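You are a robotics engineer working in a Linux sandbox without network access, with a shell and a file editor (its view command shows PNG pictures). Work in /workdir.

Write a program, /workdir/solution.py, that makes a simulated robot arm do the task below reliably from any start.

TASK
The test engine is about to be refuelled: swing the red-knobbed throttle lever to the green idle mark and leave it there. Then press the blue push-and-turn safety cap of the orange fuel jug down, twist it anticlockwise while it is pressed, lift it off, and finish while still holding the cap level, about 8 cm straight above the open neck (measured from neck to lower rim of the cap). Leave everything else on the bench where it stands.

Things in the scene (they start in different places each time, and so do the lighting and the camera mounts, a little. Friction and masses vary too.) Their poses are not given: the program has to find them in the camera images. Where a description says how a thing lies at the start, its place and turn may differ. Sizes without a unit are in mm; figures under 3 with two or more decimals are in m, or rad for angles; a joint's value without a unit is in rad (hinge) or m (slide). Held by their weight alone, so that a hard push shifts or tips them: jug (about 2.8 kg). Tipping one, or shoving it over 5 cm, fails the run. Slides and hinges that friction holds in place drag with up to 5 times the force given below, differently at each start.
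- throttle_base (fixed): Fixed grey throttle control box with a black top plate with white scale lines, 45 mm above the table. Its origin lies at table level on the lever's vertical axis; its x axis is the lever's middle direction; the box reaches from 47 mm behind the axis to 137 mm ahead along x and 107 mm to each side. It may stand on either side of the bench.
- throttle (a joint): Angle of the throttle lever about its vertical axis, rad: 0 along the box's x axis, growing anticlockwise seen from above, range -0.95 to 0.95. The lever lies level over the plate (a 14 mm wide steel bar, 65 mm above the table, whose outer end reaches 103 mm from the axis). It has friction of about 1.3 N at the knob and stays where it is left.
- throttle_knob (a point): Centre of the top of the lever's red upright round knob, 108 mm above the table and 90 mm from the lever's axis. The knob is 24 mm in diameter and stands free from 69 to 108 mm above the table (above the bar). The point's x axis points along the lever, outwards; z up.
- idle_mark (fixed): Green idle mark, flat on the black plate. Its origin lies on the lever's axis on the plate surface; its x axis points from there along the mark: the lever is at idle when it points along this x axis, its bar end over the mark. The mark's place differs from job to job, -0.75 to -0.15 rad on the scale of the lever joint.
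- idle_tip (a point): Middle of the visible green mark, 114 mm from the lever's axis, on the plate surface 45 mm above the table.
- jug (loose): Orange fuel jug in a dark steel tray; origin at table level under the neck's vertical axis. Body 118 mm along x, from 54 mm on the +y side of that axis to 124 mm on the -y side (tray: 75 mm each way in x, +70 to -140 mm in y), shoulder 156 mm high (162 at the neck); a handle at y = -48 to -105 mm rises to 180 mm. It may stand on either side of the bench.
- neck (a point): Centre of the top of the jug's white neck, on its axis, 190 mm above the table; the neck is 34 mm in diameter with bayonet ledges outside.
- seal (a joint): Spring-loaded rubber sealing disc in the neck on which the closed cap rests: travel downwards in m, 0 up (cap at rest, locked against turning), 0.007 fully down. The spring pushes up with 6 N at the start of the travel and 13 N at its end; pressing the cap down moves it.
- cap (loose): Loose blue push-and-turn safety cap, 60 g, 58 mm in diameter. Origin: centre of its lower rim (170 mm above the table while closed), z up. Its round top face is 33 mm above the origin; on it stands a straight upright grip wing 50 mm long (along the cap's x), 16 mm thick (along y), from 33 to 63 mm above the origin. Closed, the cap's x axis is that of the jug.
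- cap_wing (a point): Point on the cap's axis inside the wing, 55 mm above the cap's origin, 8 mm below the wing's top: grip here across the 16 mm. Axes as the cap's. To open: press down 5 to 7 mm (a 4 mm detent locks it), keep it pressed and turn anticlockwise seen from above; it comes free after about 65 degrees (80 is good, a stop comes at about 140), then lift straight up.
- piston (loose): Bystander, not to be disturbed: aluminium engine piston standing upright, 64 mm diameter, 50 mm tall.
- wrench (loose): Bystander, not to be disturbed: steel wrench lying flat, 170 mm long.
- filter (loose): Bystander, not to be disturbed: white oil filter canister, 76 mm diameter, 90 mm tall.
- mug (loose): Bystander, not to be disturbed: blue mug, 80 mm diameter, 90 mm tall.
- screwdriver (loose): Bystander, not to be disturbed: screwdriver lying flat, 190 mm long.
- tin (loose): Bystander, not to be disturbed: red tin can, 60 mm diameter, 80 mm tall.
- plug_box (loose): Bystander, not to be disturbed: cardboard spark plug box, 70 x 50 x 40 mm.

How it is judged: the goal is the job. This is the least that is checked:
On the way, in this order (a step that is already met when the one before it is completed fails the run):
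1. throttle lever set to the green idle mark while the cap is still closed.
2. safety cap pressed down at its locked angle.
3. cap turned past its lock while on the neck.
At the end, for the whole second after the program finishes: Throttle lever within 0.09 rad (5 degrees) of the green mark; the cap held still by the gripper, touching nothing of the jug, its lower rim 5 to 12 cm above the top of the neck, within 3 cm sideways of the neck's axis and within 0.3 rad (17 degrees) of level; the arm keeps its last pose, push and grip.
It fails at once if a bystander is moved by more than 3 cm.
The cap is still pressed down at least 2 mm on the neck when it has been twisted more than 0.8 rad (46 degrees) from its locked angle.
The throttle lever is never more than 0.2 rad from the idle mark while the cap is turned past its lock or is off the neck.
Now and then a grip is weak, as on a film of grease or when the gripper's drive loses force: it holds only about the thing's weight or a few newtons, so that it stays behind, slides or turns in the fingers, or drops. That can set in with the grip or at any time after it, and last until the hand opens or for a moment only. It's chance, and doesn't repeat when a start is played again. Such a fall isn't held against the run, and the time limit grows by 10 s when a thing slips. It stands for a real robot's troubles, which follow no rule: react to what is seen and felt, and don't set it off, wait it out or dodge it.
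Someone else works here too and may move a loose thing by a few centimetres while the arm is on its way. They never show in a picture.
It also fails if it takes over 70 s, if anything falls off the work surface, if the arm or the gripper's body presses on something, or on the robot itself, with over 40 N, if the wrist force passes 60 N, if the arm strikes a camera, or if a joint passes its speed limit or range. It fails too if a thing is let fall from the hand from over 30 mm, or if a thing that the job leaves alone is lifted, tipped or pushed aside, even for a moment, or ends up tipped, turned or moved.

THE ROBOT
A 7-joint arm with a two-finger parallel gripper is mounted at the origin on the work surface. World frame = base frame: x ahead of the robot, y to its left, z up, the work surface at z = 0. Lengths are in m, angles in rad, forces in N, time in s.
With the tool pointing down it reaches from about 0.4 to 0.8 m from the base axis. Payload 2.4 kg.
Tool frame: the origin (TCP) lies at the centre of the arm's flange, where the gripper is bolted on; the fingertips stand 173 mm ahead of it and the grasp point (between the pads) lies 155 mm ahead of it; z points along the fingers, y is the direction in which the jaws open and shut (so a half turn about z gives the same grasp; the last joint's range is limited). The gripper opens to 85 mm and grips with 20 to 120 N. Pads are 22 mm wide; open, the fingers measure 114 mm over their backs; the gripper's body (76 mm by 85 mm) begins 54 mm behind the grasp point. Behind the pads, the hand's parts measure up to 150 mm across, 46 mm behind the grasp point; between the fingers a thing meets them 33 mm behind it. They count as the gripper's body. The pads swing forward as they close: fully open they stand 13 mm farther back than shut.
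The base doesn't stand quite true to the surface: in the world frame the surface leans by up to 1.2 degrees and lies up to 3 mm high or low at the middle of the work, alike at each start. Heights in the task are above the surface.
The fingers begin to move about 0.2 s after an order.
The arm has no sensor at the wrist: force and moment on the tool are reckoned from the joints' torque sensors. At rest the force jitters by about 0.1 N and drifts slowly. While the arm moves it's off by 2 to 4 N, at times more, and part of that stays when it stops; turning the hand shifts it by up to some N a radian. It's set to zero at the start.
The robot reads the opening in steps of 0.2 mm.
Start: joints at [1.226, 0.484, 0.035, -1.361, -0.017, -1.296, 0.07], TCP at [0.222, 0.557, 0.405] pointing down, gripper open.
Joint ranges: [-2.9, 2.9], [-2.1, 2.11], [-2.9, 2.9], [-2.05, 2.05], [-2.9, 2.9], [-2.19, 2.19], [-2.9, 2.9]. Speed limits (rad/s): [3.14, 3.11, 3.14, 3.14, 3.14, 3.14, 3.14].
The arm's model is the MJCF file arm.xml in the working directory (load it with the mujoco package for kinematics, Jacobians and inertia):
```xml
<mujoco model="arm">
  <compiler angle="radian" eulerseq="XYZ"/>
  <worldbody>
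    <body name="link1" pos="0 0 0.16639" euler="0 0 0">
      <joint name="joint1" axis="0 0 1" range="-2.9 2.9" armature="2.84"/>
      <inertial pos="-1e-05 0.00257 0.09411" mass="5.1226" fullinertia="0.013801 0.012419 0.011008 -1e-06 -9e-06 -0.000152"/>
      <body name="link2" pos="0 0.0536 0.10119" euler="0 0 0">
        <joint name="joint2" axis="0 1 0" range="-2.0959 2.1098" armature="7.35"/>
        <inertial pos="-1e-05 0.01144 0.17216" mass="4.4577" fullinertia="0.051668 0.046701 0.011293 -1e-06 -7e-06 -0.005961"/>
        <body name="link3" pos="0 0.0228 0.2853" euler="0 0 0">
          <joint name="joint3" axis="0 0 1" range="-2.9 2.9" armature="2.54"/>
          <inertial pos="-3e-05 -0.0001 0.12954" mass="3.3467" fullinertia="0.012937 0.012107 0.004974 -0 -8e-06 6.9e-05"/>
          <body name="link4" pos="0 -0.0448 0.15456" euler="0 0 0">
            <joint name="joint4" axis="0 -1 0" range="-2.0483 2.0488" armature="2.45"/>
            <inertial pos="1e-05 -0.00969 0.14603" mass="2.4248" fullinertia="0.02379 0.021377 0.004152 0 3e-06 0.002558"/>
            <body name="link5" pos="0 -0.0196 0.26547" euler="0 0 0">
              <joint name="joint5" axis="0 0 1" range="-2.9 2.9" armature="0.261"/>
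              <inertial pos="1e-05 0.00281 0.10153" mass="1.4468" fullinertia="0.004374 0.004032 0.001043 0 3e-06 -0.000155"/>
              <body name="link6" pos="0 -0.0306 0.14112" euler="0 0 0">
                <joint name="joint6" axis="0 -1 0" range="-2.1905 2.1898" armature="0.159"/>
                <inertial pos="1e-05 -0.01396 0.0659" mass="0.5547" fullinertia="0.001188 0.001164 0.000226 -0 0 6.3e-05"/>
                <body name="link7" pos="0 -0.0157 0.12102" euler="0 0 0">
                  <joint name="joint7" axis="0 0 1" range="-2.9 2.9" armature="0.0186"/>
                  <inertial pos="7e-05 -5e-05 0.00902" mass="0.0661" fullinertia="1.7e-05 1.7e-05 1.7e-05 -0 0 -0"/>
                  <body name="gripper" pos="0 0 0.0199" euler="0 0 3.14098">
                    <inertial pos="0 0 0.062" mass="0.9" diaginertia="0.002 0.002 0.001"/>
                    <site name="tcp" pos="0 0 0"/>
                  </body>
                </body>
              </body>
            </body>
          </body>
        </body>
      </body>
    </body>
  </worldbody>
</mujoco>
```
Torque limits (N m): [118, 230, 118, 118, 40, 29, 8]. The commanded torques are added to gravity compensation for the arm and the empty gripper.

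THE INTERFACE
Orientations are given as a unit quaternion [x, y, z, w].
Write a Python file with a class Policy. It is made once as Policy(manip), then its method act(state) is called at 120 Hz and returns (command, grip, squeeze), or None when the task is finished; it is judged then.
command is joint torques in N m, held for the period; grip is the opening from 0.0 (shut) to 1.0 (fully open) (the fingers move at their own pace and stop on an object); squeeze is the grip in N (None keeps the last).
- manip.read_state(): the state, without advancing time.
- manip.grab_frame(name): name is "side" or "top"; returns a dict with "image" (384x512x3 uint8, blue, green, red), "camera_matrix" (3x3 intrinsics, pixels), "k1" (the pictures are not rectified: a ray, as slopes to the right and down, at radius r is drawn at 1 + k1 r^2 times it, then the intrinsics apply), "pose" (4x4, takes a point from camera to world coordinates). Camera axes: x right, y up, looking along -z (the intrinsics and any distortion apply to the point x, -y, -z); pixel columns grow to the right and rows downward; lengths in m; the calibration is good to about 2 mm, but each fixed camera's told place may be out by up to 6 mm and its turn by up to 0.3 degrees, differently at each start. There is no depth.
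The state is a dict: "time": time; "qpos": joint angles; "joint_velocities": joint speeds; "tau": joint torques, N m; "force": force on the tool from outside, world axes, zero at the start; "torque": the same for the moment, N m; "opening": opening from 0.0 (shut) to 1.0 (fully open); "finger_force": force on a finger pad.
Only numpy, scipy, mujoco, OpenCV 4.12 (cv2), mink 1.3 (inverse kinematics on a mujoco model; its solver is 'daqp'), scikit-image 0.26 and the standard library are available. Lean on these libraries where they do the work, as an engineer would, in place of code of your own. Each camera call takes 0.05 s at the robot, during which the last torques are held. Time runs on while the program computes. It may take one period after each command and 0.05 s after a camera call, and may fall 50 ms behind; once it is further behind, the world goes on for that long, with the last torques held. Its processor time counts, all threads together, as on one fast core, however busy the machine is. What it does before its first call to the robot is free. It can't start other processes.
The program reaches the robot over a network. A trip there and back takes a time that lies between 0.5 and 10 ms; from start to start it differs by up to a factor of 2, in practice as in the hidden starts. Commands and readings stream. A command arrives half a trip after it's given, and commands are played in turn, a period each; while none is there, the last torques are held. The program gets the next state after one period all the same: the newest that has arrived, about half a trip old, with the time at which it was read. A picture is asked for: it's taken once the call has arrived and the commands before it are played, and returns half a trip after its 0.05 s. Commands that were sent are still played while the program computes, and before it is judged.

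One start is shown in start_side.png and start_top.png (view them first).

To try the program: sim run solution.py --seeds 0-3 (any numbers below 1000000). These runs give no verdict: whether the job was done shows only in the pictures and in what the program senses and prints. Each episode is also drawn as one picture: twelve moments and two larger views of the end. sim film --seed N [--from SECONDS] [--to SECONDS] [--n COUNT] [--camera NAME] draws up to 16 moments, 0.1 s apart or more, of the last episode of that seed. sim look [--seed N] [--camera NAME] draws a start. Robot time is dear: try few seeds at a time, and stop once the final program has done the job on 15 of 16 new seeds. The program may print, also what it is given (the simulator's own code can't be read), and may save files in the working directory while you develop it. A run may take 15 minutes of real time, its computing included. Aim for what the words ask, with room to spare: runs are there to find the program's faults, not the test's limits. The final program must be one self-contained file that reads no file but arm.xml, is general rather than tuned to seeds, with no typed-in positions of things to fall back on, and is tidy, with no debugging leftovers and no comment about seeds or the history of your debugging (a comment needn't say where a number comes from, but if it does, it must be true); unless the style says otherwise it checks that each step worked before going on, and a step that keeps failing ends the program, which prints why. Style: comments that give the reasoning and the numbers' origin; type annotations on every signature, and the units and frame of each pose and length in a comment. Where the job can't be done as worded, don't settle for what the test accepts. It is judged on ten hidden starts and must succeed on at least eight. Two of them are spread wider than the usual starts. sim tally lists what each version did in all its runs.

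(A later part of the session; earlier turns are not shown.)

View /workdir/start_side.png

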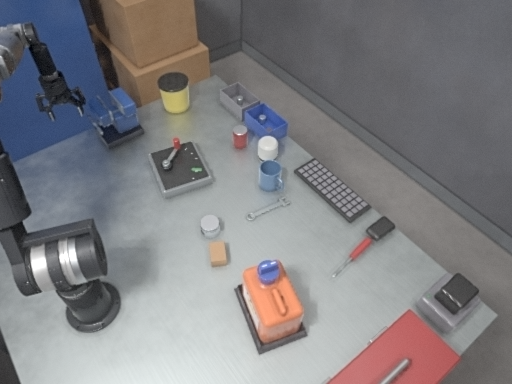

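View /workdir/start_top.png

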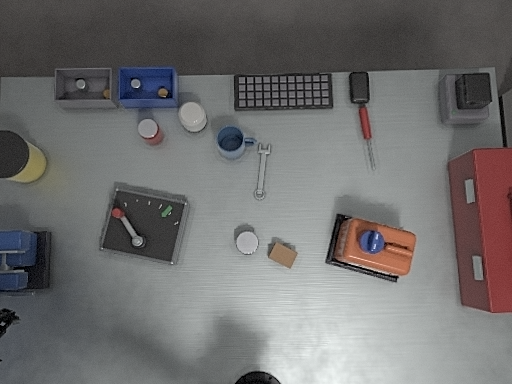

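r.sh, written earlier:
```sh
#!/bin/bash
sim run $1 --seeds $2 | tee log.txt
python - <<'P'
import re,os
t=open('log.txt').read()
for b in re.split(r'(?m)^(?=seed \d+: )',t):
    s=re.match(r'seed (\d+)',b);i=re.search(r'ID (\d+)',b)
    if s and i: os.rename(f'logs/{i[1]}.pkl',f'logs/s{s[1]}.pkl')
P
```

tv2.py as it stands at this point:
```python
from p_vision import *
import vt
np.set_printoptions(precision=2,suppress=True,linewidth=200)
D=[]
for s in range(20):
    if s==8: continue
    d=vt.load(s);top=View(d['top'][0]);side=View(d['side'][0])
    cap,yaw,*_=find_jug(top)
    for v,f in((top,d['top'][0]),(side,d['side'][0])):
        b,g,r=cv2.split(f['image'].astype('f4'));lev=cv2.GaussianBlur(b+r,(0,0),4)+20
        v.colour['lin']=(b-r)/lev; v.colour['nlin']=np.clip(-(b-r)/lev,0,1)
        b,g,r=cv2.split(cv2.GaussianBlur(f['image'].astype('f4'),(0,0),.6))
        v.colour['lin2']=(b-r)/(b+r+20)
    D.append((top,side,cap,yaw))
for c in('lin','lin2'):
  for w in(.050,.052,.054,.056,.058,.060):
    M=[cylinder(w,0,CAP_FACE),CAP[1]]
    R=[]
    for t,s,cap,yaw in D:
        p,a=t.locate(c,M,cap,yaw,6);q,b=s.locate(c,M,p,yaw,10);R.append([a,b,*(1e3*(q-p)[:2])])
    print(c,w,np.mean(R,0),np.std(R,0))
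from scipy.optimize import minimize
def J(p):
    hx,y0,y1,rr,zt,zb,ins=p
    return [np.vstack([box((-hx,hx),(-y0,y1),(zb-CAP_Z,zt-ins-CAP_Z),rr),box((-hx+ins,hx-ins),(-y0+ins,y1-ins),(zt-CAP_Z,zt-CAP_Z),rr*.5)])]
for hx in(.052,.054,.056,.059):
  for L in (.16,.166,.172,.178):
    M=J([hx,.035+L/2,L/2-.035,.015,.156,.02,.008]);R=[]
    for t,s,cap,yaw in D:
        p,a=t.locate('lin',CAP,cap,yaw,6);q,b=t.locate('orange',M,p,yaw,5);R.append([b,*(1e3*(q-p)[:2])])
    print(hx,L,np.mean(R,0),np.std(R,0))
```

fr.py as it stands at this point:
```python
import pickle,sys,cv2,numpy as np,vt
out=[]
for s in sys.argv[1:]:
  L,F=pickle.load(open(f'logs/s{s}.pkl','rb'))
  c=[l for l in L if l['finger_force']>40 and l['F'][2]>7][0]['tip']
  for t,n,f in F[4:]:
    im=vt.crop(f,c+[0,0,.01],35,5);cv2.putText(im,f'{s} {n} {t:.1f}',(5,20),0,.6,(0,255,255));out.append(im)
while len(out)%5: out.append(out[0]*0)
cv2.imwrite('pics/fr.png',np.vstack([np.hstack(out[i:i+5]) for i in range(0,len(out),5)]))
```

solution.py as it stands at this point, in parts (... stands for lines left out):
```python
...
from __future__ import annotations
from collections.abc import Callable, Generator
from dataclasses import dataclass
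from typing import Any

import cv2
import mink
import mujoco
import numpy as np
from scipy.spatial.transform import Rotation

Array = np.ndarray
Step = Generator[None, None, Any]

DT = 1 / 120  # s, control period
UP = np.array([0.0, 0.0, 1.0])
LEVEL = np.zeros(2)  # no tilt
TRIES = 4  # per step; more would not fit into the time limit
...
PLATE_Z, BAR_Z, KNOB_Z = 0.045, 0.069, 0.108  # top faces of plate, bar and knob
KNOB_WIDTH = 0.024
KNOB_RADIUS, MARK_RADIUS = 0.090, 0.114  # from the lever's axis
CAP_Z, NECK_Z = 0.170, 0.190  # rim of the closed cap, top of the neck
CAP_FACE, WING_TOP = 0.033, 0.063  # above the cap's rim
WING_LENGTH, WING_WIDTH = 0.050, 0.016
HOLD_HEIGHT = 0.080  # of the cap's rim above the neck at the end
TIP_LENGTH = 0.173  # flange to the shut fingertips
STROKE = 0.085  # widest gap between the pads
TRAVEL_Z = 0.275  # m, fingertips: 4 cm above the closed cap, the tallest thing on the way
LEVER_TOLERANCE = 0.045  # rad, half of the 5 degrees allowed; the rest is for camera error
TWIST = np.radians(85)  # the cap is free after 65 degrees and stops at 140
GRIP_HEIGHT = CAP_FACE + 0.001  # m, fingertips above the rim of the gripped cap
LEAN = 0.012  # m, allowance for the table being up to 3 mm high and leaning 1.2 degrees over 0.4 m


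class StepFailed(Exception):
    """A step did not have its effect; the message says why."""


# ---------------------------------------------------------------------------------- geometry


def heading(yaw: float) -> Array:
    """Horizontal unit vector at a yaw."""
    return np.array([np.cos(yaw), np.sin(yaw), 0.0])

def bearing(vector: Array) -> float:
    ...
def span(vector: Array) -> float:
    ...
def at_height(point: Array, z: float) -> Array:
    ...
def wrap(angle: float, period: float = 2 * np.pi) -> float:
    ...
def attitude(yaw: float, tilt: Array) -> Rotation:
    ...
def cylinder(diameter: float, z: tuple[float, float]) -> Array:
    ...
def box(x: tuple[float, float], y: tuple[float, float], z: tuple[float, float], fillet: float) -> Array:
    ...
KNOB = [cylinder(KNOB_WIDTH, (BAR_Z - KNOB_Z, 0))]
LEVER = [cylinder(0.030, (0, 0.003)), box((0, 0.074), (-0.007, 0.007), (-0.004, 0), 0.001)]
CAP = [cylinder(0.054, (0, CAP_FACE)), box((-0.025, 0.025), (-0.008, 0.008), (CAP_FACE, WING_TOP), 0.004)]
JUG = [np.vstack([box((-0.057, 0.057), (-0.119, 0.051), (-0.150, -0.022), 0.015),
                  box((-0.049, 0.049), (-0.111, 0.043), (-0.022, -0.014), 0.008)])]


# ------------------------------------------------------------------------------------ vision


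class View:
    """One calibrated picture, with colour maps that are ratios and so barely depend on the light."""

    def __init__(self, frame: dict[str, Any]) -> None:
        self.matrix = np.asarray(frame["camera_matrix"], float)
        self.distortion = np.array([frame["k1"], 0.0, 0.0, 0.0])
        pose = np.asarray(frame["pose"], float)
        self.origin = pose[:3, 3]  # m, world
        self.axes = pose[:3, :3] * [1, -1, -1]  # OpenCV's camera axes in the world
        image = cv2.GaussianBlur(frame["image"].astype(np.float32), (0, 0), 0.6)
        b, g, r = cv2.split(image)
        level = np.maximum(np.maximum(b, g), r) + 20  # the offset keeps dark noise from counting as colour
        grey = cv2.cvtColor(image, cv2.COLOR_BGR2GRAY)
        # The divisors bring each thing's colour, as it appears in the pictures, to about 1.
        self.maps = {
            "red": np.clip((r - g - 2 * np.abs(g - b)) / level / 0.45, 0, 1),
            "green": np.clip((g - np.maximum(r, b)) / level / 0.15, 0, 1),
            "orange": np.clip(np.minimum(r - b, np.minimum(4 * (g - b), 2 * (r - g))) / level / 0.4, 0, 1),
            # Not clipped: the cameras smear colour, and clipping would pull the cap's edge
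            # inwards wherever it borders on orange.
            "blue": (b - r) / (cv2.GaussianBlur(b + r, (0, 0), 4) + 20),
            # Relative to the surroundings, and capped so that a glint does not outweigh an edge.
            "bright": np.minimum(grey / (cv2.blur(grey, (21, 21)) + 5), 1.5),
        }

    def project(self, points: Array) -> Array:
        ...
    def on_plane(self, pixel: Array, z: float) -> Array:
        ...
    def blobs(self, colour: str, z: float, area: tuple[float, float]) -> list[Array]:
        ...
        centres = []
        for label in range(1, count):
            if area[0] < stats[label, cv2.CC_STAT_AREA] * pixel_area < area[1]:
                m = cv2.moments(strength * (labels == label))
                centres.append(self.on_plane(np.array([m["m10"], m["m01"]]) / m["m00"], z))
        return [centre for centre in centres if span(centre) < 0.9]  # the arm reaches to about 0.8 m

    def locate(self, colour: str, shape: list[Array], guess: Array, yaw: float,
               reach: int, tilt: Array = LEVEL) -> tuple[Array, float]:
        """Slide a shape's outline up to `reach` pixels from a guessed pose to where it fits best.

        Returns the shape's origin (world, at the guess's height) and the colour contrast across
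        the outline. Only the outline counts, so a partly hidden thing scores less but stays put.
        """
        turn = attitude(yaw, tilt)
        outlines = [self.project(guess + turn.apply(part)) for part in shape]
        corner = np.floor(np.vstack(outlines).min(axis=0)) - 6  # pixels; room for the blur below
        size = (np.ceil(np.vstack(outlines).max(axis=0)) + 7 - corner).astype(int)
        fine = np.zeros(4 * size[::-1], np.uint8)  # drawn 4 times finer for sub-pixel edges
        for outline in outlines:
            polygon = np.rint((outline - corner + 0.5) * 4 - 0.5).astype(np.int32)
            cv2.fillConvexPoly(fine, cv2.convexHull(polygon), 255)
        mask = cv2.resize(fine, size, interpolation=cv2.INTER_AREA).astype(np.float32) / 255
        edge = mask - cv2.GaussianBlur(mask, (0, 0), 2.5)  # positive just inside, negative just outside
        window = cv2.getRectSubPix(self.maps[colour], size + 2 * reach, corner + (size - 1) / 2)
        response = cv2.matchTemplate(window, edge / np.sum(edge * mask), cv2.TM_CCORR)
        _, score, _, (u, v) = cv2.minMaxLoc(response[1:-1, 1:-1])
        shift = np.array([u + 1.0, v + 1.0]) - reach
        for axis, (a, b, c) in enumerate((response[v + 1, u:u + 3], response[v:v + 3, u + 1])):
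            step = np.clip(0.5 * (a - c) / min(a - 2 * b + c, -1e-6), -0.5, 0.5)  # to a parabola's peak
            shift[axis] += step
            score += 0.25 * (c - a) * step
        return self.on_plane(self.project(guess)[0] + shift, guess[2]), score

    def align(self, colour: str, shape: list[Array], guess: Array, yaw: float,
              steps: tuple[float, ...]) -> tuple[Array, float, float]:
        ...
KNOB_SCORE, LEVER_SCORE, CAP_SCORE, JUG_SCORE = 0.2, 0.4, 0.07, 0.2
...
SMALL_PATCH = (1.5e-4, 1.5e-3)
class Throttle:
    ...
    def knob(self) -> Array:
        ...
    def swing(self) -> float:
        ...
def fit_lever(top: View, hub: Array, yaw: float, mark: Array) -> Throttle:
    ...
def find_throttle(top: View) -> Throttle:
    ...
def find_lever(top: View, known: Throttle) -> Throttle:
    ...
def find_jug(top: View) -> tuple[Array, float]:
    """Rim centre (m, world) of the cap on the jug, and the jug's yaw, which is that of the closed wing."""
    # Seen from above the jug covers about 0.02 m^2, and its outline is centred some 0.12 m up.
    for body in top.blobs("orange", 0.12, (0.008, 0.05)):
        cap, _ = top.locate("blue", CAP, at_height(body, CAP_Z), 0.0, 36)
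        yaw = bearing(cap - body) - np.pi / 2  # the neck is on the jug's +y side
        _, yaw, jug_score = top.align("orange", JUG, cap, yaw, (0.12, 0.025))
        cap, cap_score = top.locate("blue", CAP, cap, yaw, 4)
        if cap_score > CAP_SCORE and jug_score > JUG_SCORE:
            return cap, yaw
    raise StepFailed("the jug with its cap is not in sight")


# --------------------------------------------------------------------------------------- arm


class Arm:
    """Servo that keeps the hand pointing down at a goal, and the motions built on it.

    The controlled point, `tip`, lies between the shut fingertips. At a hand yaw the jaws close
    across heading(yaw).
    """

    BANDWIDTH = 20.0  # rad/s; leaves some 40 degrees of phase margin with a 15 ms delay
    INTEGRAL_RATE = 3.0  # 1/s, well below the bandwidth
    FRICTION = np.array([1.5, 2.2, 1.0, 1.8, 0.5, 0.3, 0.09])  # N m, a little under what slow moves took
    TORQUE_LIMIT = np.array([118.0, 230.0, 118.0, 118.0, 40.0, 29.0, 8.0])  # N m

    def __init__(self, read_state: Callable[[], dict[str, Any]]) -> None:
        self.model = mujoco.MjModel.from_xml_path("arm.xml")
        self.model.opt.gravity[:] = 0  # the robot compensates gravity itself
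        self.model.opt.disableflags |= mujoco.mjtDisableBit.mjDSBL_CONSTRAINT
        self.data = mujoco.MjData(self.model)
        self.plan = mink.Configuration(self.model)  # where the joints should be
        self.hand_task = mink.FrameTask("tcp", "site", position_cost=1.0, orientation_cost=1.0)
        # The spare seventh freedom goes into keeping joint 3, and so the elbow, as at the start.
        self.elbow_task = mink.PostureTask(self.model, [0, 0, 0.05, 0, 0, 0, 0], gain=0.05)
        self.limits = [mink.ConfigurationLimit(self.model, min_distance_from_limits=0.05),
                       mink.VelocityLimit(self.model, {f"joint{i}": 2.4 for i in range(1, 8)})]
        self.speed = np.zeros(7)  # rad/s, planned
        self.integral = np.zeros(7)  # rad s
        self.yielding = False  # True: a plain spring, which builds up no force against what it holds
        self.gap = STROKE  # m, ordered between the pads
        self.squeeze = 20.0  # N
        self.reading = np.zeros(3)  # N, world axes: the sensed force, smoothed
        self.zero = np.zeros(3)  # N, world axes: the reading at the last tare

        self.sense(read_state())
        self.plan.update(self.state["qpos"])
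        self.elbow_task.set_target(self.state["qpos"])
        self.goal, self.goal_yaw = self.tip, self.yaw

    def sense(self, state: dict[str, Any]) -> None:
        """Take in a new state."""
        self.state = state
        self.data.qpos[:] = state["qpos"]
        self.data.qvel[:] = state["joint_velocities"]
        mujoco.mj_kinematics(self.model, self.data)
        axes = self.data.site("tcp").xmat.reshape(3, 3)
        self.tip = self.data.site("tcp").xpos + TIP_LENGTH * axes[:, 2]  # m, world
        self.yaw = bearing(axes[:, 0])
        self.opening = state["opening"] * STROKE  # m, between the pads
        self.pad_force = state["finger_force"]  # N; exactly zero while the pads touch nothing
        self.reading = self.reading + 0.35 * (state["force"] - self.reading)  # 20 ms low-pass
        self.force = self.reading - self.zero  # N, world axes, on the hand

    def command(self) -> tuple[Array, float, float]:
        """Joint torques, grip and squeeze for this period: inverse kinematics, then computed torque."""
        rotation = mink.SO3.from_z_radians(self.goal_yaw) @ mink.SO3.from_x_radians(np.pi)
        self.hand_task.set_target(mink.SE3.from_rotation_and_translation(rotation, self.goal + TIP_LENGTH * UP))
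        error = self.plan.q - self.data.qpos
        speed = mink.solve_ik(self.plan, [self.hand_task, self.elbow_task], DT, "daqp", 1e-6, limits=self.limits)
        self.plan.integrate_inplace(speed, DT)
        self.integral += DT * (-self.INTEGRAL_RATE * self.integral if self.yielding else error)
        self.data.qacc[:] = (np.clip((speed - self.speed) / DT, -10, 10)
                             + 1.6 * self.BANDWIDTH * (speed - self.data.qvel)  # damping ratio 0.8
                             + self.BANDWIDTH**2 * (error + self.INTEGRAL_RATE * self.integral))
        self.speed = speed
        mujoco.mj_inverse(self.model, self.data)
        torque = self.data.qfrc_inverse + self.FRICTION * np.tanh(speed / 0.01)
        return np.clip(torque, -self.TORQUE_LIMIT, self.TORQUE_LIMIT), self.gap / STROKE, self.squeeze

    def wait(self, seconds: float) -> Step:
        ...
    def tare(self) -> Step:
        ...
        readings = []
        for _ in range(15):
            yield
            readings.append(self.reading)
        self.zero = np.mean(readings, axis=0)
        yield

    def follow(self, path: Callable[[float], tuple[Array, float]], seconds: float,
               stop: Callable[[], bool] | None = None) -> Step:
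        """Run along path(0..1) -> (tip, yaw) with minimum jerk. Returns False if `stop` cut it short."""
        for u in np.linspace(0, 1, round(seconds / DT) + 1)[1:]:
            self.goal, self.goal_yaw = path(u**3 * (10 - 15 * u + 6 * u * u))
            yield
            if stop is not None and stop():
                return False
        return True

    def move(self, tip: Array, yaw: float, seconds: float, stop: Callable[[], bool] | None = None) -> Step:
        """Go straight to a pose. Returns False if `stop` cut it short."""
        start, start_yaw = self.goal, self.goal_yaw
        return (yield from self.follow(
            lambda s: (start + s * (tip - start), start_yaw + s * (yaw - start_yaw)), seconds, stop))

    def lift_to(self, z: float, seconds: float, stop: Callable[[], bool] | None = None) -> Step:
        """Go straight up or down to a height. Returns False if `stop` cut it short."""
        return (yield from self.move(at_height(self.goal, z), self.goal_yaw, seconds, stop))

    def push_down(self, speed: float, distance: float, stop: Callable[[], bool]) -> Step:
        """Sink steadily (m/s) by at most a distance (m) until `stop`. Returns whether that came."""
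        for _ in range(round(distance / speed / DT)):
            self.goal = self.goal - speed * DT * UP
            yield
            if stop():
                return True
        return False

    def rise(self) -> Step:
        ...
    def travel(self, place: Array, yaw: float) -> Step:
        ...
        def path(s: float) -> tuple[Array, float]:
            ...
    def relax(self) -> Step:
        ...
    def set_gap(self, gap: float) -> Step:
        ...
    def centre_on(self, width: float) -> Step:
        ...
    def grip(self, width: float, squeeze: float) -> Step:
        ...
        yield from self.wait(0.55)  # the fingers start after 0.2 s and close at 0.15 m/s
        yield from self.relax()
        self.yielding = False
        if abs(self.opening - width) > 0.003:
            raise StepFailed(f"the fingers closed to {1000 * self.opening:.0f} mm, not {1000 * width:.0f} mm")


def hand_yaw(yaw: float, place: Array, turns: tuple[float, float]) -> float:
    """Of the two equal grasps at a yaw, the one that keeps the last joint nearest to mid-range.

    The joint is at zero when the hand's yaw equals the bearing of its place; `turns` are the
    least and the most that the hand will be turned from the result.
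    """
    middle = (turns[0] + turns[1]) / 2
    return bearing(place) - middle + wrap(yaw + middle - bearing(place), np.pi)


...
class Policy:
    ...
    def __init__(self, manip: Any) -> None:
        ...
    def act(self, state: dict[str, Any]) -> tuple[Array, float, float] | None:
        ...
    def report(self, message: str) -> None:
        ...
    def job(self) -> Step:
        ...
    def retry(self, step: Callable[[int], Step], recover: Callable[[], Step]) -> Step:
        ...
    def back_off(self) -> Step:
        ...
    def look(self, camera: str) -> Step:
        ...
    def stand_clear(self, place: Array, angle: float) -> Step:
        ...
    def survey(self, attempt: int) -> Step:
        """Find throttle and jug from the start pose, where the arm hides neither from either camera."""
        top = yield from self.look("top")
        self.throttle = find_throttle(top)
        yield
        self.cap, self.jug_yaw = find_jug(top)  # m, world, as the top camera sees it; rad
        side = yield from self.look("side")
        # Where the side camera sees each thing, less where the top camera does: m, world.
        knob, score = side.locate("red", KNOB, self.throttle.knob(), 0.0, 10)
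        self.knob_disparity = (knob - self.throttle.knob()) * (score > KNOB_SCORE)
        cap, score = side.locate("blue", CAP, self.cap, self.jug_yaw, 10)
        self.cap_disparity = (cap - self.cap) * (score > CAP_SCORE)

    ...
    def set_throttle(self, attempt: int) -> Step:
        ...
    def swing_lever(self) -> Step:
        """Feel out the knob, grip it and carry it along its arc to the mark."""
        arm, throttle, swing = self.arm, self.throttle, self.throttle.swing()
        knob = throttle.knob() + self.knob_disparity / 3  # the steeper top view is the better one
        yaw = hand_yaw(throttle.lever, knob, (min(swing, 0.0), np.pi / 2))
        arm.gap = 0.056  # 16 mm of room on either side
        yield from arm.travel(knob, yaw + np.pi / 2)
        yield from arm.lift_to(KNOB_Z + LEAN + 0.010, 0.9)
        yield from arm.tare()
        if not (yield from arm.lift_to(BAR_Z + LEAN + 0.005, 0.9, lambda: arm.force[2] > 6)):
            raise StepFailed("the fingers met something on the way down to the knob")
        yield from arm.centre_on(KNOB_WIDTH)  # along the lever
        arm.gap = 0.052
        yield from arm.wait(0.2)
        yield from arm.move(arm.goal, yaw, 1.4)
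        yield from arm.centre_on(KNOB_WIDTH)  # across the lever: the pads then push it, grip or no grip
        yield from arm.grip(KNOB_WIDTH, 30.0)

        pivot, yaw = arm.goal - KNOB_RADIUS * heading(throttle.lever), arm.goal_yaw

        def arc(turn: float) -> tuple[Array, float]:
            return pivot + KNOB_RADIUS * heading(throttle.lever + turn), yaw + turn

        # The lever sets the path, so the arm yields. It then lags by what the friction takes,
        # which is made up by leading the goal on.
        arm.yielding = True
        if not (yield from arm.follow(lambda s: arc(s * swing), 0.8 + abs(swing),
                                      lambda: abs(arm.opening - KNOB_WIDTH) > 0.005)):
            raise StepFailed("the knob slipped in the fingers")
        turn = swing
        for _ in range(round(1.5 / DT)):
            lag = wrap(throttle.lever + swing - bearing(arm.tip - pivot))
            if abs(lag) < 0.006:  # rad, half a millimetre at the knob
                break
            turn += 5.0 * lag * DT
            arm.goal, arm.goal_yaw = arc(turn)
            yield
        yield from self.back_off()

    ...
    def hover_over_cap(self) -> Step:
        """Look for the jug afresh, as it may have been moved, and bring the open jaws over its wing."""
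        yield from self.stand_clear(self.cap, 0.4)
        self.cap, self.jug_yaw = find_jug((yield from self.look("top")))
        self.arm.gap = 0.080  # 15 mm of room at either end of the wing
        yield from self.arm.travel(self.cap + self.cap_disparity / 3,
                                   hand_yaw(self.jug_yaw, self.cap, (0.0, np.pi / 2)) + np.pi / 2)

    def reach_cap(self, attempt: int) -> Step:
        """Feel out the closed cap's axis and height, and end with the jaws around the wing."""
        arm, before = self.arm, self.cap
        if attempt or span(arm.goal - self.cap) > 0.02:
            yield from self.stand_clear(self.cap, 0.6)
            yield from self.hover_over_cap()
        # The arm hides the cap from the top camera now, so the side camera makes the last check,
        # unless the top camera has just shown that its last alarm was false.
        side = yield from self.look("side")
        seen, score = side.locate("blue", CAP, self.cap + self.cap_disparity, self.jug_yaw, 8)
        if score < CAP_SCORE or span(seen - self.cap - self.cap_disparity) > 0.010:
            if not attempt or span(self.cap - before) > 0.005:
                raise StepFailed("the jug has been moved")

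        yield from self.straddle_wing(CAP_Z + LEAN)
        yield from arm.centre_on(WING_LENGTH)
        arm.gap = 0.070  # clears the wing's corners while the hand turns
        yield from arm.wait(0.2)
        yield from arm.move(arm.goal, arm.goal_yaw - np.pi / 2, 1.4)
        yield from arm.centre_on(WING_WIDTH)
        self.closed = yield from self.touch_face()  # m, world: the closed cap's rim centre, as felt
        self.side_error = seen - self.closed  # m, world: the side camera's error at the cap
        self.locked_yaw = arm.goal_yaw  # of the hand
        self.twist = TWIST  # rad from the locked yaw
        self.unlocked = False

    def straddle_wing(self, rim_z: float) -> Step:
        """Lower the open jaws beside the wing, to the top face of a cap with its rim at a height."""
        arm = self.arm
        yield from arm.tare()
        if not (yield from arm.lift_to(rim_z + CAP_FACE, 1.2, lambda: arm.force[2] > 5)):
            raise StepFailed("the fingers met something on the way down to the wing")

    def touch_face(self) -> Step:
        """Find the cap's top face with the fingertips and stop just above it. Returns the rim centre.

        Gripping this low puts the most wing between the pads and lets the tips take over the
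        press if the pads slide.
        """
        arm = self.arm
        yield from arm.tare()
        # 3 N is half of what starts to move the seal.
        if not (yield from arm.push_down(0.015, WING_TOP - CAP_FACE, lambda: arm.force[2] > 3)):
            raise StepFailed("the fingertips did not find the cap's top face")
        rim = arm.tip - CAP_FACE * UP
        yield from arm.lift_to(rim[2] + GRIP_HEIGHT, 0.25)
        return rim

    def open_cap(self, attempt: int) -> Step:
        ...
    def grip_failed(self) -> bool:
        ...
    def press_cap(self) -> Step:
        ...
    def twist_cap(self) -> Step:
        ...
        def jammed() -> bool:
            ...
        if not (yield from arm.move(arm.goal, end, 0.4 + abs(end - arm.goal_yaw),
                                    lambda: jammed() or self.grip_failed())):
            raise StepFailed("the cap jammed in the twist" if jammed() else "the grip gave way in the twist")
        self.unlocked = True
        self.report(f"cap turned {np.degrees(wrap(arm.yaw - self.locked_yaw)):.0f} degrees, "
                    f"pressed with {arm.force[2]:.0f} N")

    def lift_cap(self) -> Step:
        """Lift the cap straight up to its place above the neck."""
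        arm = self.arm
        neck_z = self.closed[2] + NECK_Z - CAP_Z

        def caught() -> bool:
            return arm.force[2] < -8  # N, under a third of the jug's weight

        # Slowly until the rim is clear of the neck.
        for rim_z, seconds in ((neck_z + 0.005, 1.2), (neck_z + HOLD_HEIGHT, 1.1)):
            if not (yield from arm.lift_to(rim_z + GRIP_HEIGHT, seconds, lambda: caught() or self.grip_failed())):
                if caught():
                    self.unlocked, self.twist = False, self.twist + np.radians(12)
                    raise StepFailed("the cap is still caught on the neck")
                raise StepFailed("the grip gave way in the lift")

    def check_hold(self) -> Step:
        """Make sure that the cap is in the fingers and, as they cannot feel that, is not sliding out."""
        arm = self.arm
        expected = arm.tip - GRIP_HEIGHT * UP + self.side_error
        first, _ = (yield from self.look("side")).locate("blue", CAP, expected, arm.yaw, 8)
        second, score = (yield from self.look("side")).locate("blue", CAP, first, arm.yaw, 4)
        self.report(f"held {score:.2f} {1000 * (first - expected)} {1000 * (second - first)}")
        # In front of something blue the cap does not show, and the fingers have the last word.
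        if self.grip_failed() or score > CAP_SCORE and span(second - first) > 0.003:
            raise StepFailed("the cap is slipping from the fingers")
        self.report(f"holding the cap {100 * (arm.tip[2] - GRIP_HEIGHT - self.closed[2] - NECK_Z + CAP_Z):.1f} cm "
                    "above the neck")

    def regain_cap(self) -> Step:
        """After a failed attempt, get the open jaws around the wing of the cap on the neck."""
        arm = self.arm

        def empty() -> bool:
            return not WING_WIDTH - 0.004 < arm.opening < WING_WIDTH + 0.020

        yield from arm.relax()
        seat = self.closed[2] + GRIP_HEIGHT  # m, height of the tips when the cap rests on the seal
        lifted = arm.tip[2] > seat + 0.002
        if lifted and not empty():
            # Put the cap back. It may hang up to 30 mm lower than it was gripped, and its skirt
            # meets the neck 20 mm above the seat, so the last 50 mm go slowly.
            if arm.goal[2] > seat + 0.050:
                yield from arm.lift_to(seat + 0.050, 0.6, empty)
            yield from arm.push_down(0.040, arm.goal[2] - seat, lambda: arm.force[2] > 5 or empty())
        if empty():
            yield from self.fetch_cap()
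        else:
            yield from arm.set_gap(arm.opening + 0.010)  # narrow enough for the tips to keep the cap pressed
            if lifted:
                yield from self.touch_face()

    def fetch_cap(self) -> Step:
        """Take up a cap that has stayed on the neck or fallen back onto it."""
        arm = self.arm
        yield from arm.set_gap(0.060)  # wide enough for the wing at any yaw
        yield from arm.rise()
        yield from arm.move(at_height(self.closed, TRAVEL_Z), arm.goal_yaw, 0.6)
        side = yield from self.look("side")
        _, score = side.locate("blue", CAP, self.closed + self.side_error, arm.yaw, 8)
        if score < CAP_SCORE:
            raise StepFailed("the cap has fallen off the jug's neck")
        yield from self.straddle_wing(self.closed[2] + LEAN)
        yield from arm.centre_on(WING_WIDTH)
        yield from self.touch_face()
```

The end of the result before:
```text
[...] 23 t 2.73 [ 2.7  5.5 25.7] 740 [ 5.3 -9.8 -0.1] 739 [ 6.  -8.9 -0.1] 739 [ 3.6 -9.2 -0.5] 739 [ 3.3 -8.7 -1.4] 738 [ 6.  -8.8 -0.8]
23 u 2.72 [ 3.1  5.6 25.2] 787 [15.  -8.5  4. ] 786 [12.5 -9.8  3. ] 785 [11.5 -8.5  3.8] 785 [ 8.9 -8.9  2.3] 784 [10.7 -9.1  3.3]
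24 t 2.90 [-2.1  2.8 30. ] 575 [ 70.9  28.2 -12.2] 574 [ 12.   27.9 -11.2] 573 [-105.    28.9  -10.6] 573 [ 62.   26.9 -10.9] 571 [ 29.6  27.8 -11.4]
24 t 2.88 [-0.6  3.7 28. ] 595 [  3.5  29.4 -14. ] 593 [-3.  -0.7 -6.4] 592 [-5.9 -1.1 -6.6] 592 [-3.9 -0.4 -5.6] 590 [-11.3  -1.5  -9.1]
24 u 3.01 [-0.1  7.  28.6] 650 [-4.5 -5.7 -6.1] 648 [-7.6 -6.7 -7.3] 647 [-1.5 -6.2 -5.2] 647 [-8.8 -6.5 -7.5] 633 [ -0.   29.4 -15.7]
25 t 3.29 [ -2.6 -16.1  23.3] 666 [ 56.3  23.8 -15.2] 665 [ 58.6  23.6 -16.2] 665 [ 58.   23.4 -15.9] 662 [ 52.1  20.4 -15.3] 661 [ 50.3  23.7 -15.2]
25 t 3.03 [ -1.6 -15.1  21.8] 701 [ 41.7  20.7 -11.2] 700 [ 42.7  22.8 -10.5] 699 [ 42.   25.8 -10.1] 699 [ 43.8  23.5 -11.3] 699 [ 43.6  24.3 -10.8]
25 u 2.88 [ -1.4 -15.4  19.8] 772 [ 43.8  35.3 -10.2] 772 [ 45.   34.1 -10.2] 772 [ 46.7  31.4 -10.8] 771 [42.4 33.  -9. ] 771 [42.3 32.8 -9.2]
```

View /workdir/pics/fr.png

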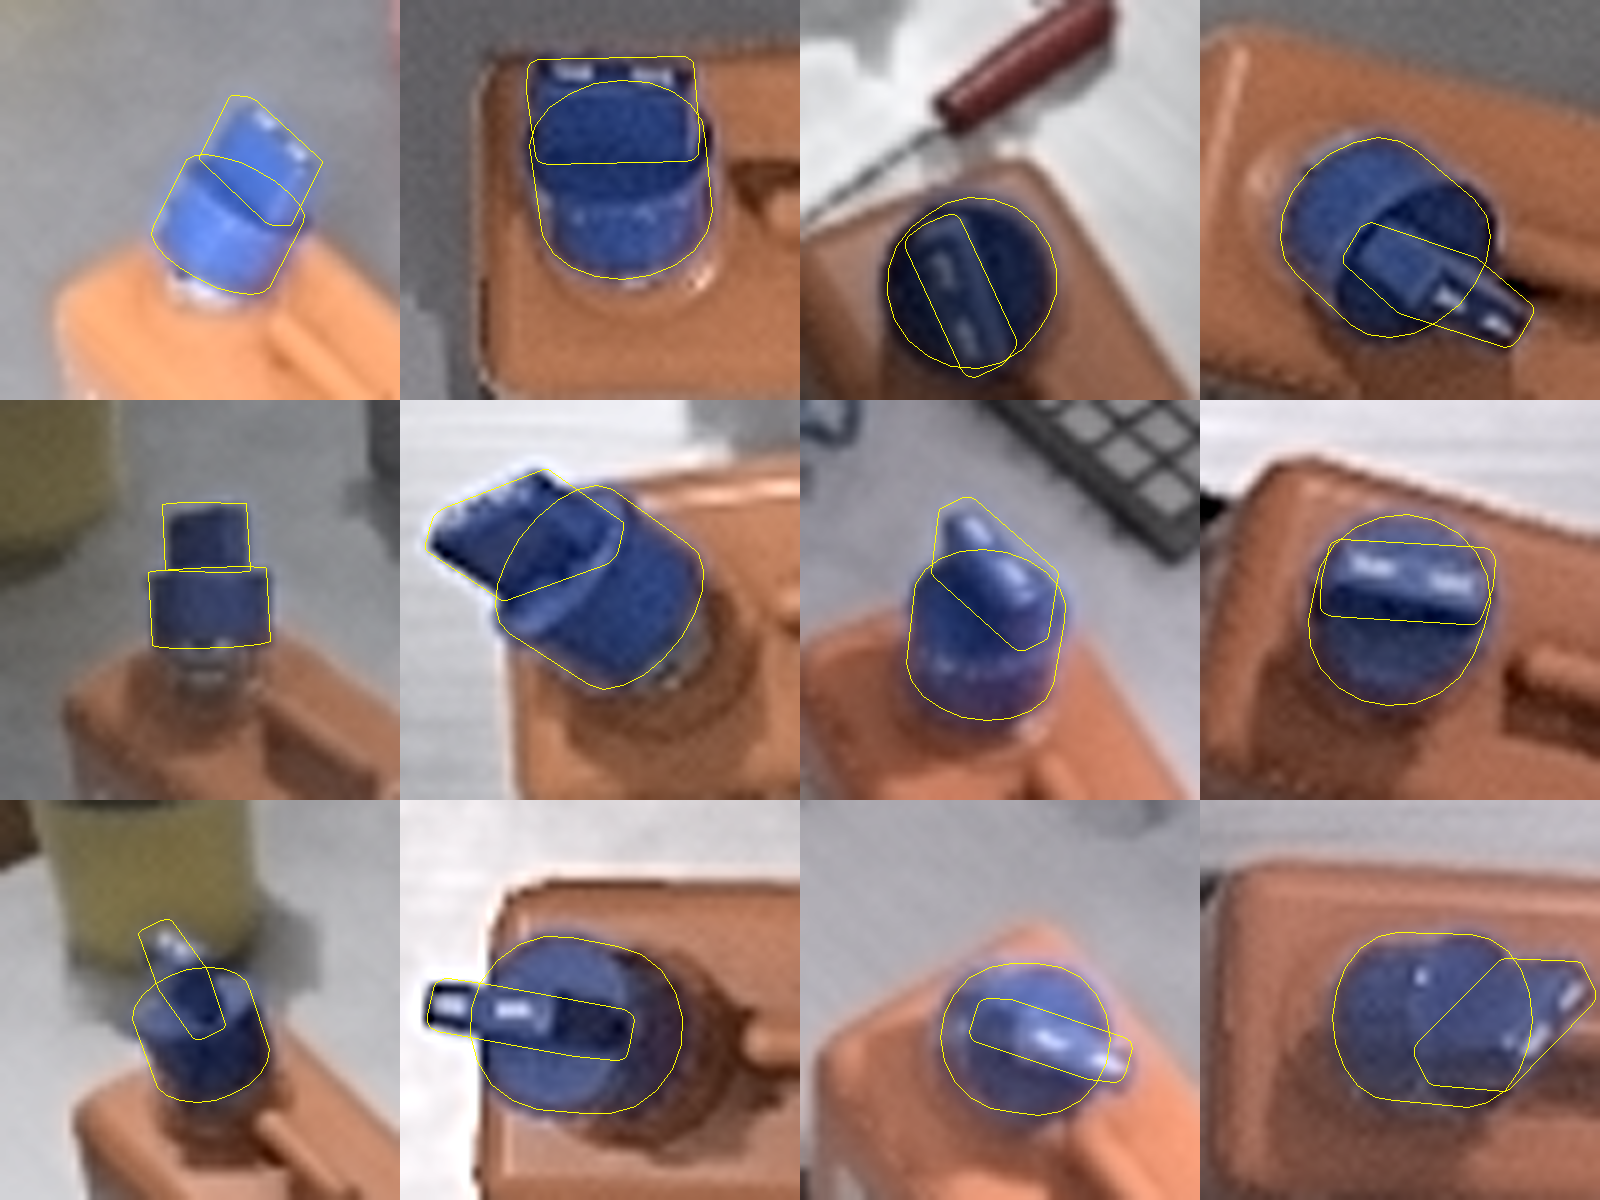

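```bash
cd /workdir; python - <<'E'
s=open('solution.py').read()
def rep(a,b,n=1):
    global s
    assert s.count(a)==n,(s.count(a),a)
    s=s.replace(a,b)
def between(a,b,new):
    global s
    i=s.index(a);j=s.index(b,i) if b else len(s)
    s=s[:i]+new+s[j:]
rep('from scipy.spatial','from scipy.optimize import minimize\nfrom scipy.spatial')
rep('''            # Relative to the surroundings''','''            # +1 on the cap and -1 off it, whatever the background: shows the thin wing too.
            "cap": np.clip(((b - g) / level - 0.10) / 0.07, -1, 1),
            # Relative to the surroundings''')
between('''    def locate(''','''        edge = mask -''','''    def silhouette(self, shape: list[Array], origin: Array, turn: Rotation) -> tuple[Array, Array]:
        """A shape at a world pose, drawn as a small mask, and the pixel at that mask's centre."""
        outlines = [self.project(origin + turn.apply(part)) for part in shape]
        corner = np.floor(np.vstack(outlines).min(axis=0)) - 6  # pixels; leaves room to blur the mask
        size = (np.ceil(np.vstack(outlines).max(axis=0)) + 7 - corner).astype(int)
        fine = np.zeros(4 * size[::-1], np.uint8)  # drawn 4 times finer for sub-pixel edges
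        for outline in outlines:
            polygon = np.rint((outline - corner + 0.5) * 4 - 0.5).astype(np.int32)
            cv2.fillConvexPoly(fine, cv2.convexHull(polygon), 255)
        return cv2.resize(fine, size, interpolation=cv2.INTER_AREA).astype(np.float32) / 255, corner + (size - 1) / 2

    def overlap(self, colour: str, shape: list[Array], origin: Array, turn: Rotation) -> float:
        """Sum of a colour map over the pixels that a shape at a world pose covers."""
        mask, centre = self.silhouette(shape, origin, turn)
        return float(np.sum(mask * cv2.getRectSubPix(self.maps[colour], mask.shape[::-1], centre)))

    def locate(self, colour: str, shape: list[Array], guess: Array, yaw: float, reach: int) -> tuple[Array, float]:
        """Slide an upright shape's outline up to `reach` pixels from a guessed pose to where it fits best.

        Returns the shape's origin (world, at the guess's height) and the colour contrast across
        the outline. Only the outline counts, so a partly hidden thing scores less but stays put.
        """
        mask, centre = self.silhouette(shape, guess, attitude(yaw, LEVEL))
''')
rep('cv2.getRectSubPix(self.maps[colour], size + 2 * reach, corner + (size - 1) / 2)','cv2.getRectSubPix(self.maps[colour], np.array(mask.shape[::-1]) + 2 * reach, centre)')
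rep('''    raise StepFailed("the jug with its cap is not in sight")
''','''    raise StepFailed("the jug with its cap is not in sight")


def find_loose_cap(views: list[tuple[View, Array]], closed: Array) -> Step:
    """Rim centre (m, world), yaw and tilt of a cap that sits loosely on the neck, perhaps askew.

    Each view comes with its camera's error (m, world); `closed` is the closed cap's rim centre.
    Yields between its stages, since it takes far longer than a control period.
    """
    def misfit(pose: Array) -> float:
        # In pixels. The neck keeps the rim's centre within about 5 mm of its axis, which costs 10.
        turn = attitude(pose[3], pose[4:])
        return (10 * (span(pose[:3] - closed) / 0.005) ** 2
                - sum(view.overlap("cap", CAP, pose[:3] + error, turn) for view, error in views))

    tilts = [LEVEL] + [0.55 * heading(k * np.pi / 4)[:2] for k in range(8)]  # dropped caps lean 0.2 to 0.7 rad
    steps = np.vstack([np.zeros(6), np.diag([0.003, 0.003, -0.008, 0.3, 0.2, 0.2])])  # m and rad
    fits = []
    for yaw in np.arange(4) * np.pi / 4:  # the wing looks the same after half a turn
        start = min((np.r_[closed + 0.005 * UP, yaw, tilt] for tilt in tilts), key=misfit)
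        yield
        fits.append(minimize(misfit, start, method="Nelder-Mead",
                             options={"initial_simplex": start + steps, "maxfev": 150}))
        yield
    best = min(fits, key=lambda fit: fit.fun)
    if best.fun > -350:  # a cap on the neck covers 650 pixels or more in the two pictures
        raise StepFailed("the cap has fallen off the jug's neck")
    return best.x[:3], best.x[3], best.x[4:]
''')
# arm
rep('''    """Servo that keeps the hand pointing down at a goal, and the motions built on it.

    The controlled point, `tip`, lies between the shut fingertips. At a hand yaw the jaws close
    across heading(yaw).
''','''    """Servo that holds the hand at a goal pose, and the motions built on it.

    The controlled point, `tip`, lies between the shut fingertips. With no tilt the fingers point
    straight down, and the jaws close across heading(yaw).
''')
rep('''        self.model = mujoco.MjModel.from_xml_path("arm.xml")
''','''        spec = mujoco.MjSpec.from_file("arm.xml")
        # The site's z axis points back up the fingers, like that of a thing gripped from above.
        spec.body("gripper").add_site(name="tip", pos=[0, 0, TIP_LENGTH], quat=[0, 1, 0, 0])
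        self.model = spec.compile()
        self.model.joint("joint4").range[1] = -0.3  # rad; keeps the elbow bent, clear of the singularity
''')
rep('''        self.hand_task = mink.FrameTask("tcp", "site", position_cost=1.0, orientation_cost=1.0)
''','''        # At the edge of reach the tilt gives way, not the place.
        self.hand_task = mink.FrameTask("tip", "site", position_cost=20.0, orientation_cost=1.0)
''')
rep('self.goal, self.goal_yaw = self.tip, self.yaw\n','self.goal, self.goal_yaw, self.goal_tilt = self.tip, self.yaw, LEVEL\n')
rep('''        axes = self.data.site("tcp").xmat.reshape(3, 3)
        self.tip = self.data.site("tcp").xpos + TIP_LENGTH * axes[:, 2]  # m, world
        self.yaw = bearing(axes[:, 0])
''','''        self.tip = self.data.site("tip").xpos.copy()  # m, world
        axes = self.data.site("tip").xmat.reshape(3, 3)
        self.axis = axes[:, 2].copy()  # unit vector, world, from the tip up the fingers
        self.yaw = float(np.arctan2(axes[1, 0] - axes[0, 1], axes[0, 0] + axes[1, 1]))  # at any tilt
''')
rep('''        rotation = mink.SO3.from_z_radians(self.goal_yaw) @ mink.SO3.from_x_radians(np.pi)
        self.hand_task.set_target(mink.SE3.from_rotation_and_translation(rotation, self.goal + TIP_LENGTH * UP))
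''','''        rotation = mink.SO3.from_matrix(attitude(self.goal_yaw, self.goal_tilt).as_matrix())
        self.hand_task.set_target(mink.SE3.from_rotation_and_translation(rotation, self.goal))
''')
between('''    def follow(''','''    def lift_to''','''    def follow(self, path: Callable[[float], tuple[Array, float]], seconds: float,
               stop: Callable[[], bool] | None = None, tilt: Array | None = None) -> Step:
        """Run along path(0..1) -> (tip, yaw) with minimum jerk, going over to `tilt` if one is given.

        Returns False if `stop` cut it short.
        """
        start_tilt = self.goal_tilt
        for u in np.linspace(0, 1, round(seconds / DT) + 1)[1:]:
            s = u**3 * (10 - 15 * u + 6 * u * u)
            self.goal, self.goal_yaw = path(s)
            if tilt is not None:
                self.goal_tilt = (1 - s) * start_tilt + s * tilt
            yield
            if stop is not None and stop():
                return False
        return True

    def move(self, tip: Array, yaw: float, seconds: float,
             stop: Callable[[], bool] | None = None, tilt: Array | None = None) -> Step:
        """Go straight to a pose. Returns False if `stop` cut it short."""
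        start, start_yaw = self.goal, self.goal_yaw
        return (yield from self.follow(
            lambda s: (start + s * (tip - start), start_yaw + s * (yaw - start_yaw)), seconds, stop, tilt))

''')
rep('''        yaw = hand_yaw(throttle.lever, knob, (min(swing, 0.0), np.pi / 2))
''','''        quarter = np.copysign(np.pi / 2, swing)  # on the swing's side, to spare the last joint's range
        yaw = hand_yaw(throttle.lever, knob, quarter)
''')
rep('arm.travel(knob, yaw + np.pi / 2)','arm.travel(knob, yaw + quarter)')
between('def hand_yaw','# ------------','''def hand_yaw(yaw: float, place: Array, turn: float) -> float:
    """Of the two equal grasps at a yaw, the one that keeps the last joint nearest to mid-range.

    The joint is at zero when the hand's yaw equals the bearing of its place. The hand will work
    between the result and the result plus `turn`.
    """
    return bearing(place) - turn / 2 + wrap(yaw + turn / 2 - bearing(place), np.pi)


''')
rep('hand_yaw(self.jug_yaw, self.cap, (0.0, np.pi / 2))','hand_yaw(self.jug_yaw, self.cap, np.pi / 2)')
rep('''        self.cap, self.jug_yaw = find_jug((yield from self.look("top")))
''','''        self.closed_top = yield from self.look("top")
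        self.cap, self.jug_yaw = find_jug(self.closed_top)
''')
rep('''        side = yield from self.look("side")
        seen, score = side.locate("blue", CAP, self.cap + self''','''        self.closed_side = yield from self.look("side")
        seen, score = self.closed_side.locate("blue", CAP, self.cap + self''')
rep('''        self.side_error = seen - self.closed  # m, world: the side camera's error at the cap
''','')
rep('''        yield from self.straddle_wing(CAP_Z + LEAN)
''','''        yield from arm.tare()
        if not (yield from arm.lift_to(CAP_Z + CAP_FACE + LEAN, 1.2, lambda: arm.force[2] > 5)):
            raise StepFailed("the fingers met something on the way down to the wing")
''')
between('    def straddle_wing','    def touch_face','''    def camera_error(self, view: View, colour: str) -> Array:
        """Where a picture of the closed cap shows it, less where it was felt: m, world."""
        return view.locate(colour, CAP, self.closed, self.jug_yaw, 10)[0] - self.closed

''')
between('    def lift_cap',None,'''    def lift_cap(self) -> Step:
        """Draw the cap off along its own axis and hold it level above the neck."""
        arm = self.arm

        def caught() -> bool:
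            return arm.force @ arm.axis < -8  # N, under a third of the jug's weight

        def trouble() -> bool:
            return caught() or self.grip_failed()

        # 32 mm covers the 7 mm of the press and the 20 mm by which the skirt overlaps the neck.
        clear = arm.goal + 0.032 * attitude(arm.goal_yaw, arm.goal_tilt).apply(UP)
        hold = self.closed + (NECK_Z - CAP_Z + HOLD_HEIGHT + GRIP_HEIGHT) * UP
        if not ((yield from arm.move(clear, arm.goal_yaw, 1.2, trouble))
                and (yield from arm.move(hold, arm.goal_yaw, 1.1 + 2 * span(arm.goal_tilt), trouble, LEVEL))):
            if not caught():
                raise StepFailed("the grip gave way in the lift")
            if not arm.goal_tilt.any():  # seated, so under the ledges: it needs more twist
                self.unlocked, self.twist = False, self.twist + np.radians(12)
            raise StepFailed("the cap is still caught on the neck")

    def check_hold(self) -> Step:
        """Make sure that the cap is in the fingers and, as they cannot feel that, is not sliding out."""
        arm = self.arm
        rim = arm.tip - GRIP_HEIGHT * UP
        expected = rim + self.camera_error(self.closed_side, "blue")
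        first, _ = (yield from self.look("side")).locate("blue", CAP, expected, arm.yaw, 8)
        second, score = (yield from self.look("side")).locate("blue", CAP, first, arm.yaw, 4)
        # In front of something blue the cap does not show, and the fingers have the last word.
        if self.grip_failed() or (score > CAP_SCORE and span(second - first) > 0.003):
            raise StepFailed("the cap is slipping from the fingers")
        self.report(f"holding the cap {100 * (rim[2] - self.closed[2] - NECK_Z + CAP_Z):.1f} cm above the neck")

    def regain_cap(self) -> Step:
        """After a failed attempt, get the open jaws around the wing of the cap on the neck."""
        arm = self.arm

        def empty() -> bool:
            return not WING_WIDTH - 0.004 < arm.opening < WING_WIDTH + 0.010

        yield from arm.relax()
        if empty() or arm.goal_tilt.any():
            return (yield from self.fetch_cap())
        seat = self.closed[2] + GRIP_HEIGHT  # m, height of the tips when the cap rests on the seal
        lifted = arm.tip[2] > seat + 0.002
        if lifted:
            # Put the cap back. It may hang up to 30 mm lower than it was gripped, and its skirt
            # meets the neck 20 mm above the seat, so the last 50 mm go slowly.
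            if arm.goal[2] > seat + 0.050:
                yield from arm.lift_to(seat + 0.050, 0.6, empty)
            if not empty():
                yield from arm.push_down(0.040, arm.goal[2] - seat, lambda: arm.force[2] > 5 or empty())
            if empty():
                return (yield from self.fetch_cap())
        yield from arm.set_gap(arm.opening + 0.010)  # narrow enough for the tips to keep the cap pressed
        if lifted:
            yield from self.touch_face()

    def fetch_cap(self) -> Step:
        """Find a cap that has stayed on the neck or fallen back onto it, and straddle its wing."""
        arm = self.arm
        yield from arm.set_gap(0.044)  # 14 mm of room on either side of the wing
        if arm.goal[2] < TRAVEL_Z:
            yield from arm.move(arm.goal + 0.040 * arm.axis, arm.goal_yaw, 0.6)
        # High enough for the fingers not to hide the cap from the side camera.
        yield from arm.move(at_height(self.closed, TRAVEL_Z + 0.07), arm.goal_yaw,
                            0.8 + 2 * span(arm.goal_tilt), tilt=LEVEL)
        side = yield from self.look("side")
        yield from self.stand_clear(self.closed, 0.5)
        top = yield from self.look("top")
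        rim, yaw, tilt = yield from find_loose_cap([(side, self.camera_error(self.closed_side, "cap")),
                                                    (top, self.camera_error(self.closed_top, "cap"))], self.closed)
        if span(tilt) < 0.15:  # rad; within the fit's error of level
            rim, tilt = at_height(self.closed, max(rim[2], self.closed[2])), LEVEL
        self.report(f"the cap sits on the neck, leaning {np.degrees(span(tilt)):.0f} degrees")
        yaw = hand_yaw(yaw, rim, 0.0)
        self.locked_yaw += np.pi * round((yaw - self.locked_yaw - np.pi / 3) / np.pi)  # if gripped the other way round

        axis = attitude(yaw, tilt).apply(UP)
        above = rim + (WING_TOP + 0.025) * axis
        yield from arm.travel(above, yaw)
        yield from arm.move(above, yaw, 0.6 + 2 * span(tilt), tilt=tilt)
        yield from arm.tare()
        # Stopping early on the cap's face is fine; the grip checks that it has the wing.
        yield from arm.move(rim + (GRIP_HEIGHT + 0.003) * axis, yaw, 1.5, lambda: arm.force @ axis > 3)
        if arm.axis @ axis < np.cos(0.2):  # rad; more would leave the cap askew in the fingers
            raise StepFailed("the hand cannot lean as far as the cap does")
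''')
open('solution.py','w').write(s)
E
cat > pf2.py <<'E'
import pickle,time
from solution import *
cv2.setNumThreads(0);np.set_printoptions(precision=1,suppress=True)
for s in range(20,26):
    L,F=pickle.load(open(f'logs/s{s}.pkl','rb'));I=F[-3][2];c=I['closed'];y=I['yaw']-TWIST
    e=lambda f:View(f).locate('cap',CAP,c,y,10)[0]-c
    g=find_loose_cap([(View(F[-5][2]),e(F[3][2])),(View(F[-4][2]),e(F[2][2]))],c);t=time.time()
    try:
        while 1: next(g)
    except StopIteration as r: rim,yaw,tilt=r.value
    print(s,1e3*(rim-c),np.degrees([wrap(yaw-I['yaw'],np.pi),*tilt]),'%.2f'%(time.time()-t),1e3*(e(F[3][2])-I['side']),1e3*(e(F[2][2])-I['top']))
E
python pf2.py
cat > inj3.py <<'E'


_Q = Policy
class Policy(_Q):
    n = 0
    def job(s):
        yield from s.survey(0); yield from s.retry(s.reach_cap, s.back_off); yield from s.retry(s.open_cap, s.regain_cap)
    def lift_cap(s):
        a = s.arm
        if s.n: 
            print('regrip', a.opening, a.force)
            return (yield from _Q.lift_cap(s))
        s.n = 1
        h = (.045, .06, .075)[int(s.cap[0] * 1e5) % 3]
        yield from a.lift_to(s.closed[2] + GRIP_HEIGHT + h, 1.2)
        a.gap = .019; yield from a.wait(.6); a.gap = 0; yield from a.wait(.4)
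        raise StepFailed(f'injected drop from {h}')
E
cat solution.py tail.py inj3.py > dev.py; ./r.sh dev.py 20-23 | grep -v -e printed -e drawn
```

```text
20 [-1.1  0.4  4. ] [ 6.2  0.9 35.7] 1.05 [-0.1 -0.8  4.5] [-0.6 -0.8  4.5]
21 [-0.7 -0.  -4.6] [  0.2  18.3 -38.9] 1.10 [ 0.3 -1.  -2. ] [ 1.3 -0.9 -2. ]
22 [2.7 0.2 4.7] [  6.3 -26.9  22.1] 1.11 [-0.2 -3.3  8. ] [-0.6 -0.9  8. ]
23 [ 1.2  0.9 -1.2] [ 15.3 -10.1   4.2] 1.08 [ 1.5  0.9 -0.5] [ 0.6 -0.2 -0.5]
24 [0.7 2.7 9. ] [-4.3 -2.8 -5.5] 1.06 [ -3.3 -12.4   8.3] [-1.  -1.4  8.3]
25 [ 1.3 -0.9 -2.4] [41.4 38.4 -7.2] 1.10 [ 2.9  2.4 -0.4] [ 0.1 -0.2 -0.4]
seed 20: ran (31.59 s, 0.22 s of it while the program computed)
  peaks (forces smoothed over 0.04 s; joint_speed as a share of its limit): {'wrist_N': 16.92, 'joint_speed': 0.66}
     12.9 s: cap pressed; the hand sank 7.6 mm
     14.8 s: cap turned 86 degrees, pressed with 13 N
     17.0 s: injected drop from 0.075
     20.7 s: the cap sits on the neck, leaning 31 degrees
    regrip 0.01484016393442623 [ 1.8951 -0.073   1.387 ]
     30.1 s: holding the cap 8.0 cm above the neck
    ID 113214
    cap [0.4981 0.1179 0.17  ] felt-top [-0.8144  1.4415  4.5409] disp [0.6826 0.7064 0.    ] yaw 0.0
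seed 21: ran (53.95 s, 0.53 s of it while the program computed)
  peaks (forces smoothed over 0.04 s; joint_speed as a share of its limit): {'wrist_N': 15.35, 'joint_speed': 0.66}
     13.9 s: cap pressed; the hand sank 7.7 mm
     15.8 s: cap turned 86 degrees, pressed with 12 N
     18.0 s: injected drop from 0.075
     22.0 s: the cap sits on the neck, leaning 45 degrees
    regrip 0.01568817330210773 [ 0.3874 -0.4565 -0.5962]
     28.3 s: the grip gave way in the lift
     34.1 s: the cap sits on the neck, leaning 42 degrees
    regrip 0.015052166276346604 [ 0.2359 -0.0653 -0.2582]
     40.4 s: the cap is still caught on the neck
     46.2 s: the cap sits on the neck, leaning 41 degrees
    regrip 0.015052166276346604 [-1.3259  0.236  -0.2089]
     52.5 s: the cap is still caught on the neck
    Giving up: open_cap failed 4 times
    ID 73630
    cap [ 0.5707 -0.3563  0.17  ] felt-top [-4.0235 -3.7555 -2.0042] disp [-7.7431 -3.0169  0.    ] yaw -2.220446049250313e-16
seed 22: ran (30.97 s, 0.23 s of it while the program computed)
  peaks (forces smoothed over 0.04 s; joint_speed as a share of its limit): {'wrist_N': 16.2, 'joint_speed': 0.66}
     12.4 s: cap pressed; the hand sank 7.8 mm
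     12.9 s: the grip gave way in the twist
     14.6 s: cap pressed; the hand sank 7.8 mm
     14.6 s: the grip gave way in the twist
     16.4 s: cap pressed; the hand sank 7.6 mm
     18.1 s: cap turned 86 degrees, pressed with 12 N
     20.3 s: injected drop from 0.06
     24.4 s: the cap sits on the neck, leaning 21 degrees
    regrip 0.015476170960187354 [-0.4547 -0.9049  0.4997]
     29.5 s: the grip gave way in the lift
    Giving up: open_cap failed 4 times
    ID 350821
    cap [0.589 0.305 0.17 ] felt-top [-1.3133 -1.0566  8.0387] disp [-0.2855  9.2133  0.    ] yaw 0.0
seed 23: ran (33.96 s, 0.23 s of it while the program computed)
  peaks (forces smoothed over 0.04 s; joint_speed as a share of its limit): {'wrist_N': 17.23, 'joint_speed': 0.66}
     13.5 s: cap pressed; the hand sank 8.0 mm
     13.5 s: the grip gave way in the twist
     15.2 s: cap pressed; the hand sank 7.8 mm
     17.1 s: cap turned 86 degrees, pressed with 11 N
     19.3 s: injected drop from 0.06
     23.9 s: the cap sits on the neck, leaning 19 degrees
    regrip 0.015052166276346604 [ 1.02   -0.521   0.3448]
     32.4 s: holding the cap 8.0 cm above the neck
    ID 144882
    cap [ 0.624  -0.3069  0.17  ] felt-top [ 1.2987  5.4815 -0.5201] disp [-6.0201  4.174   0.    ] yaw 0.0
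4 run
```

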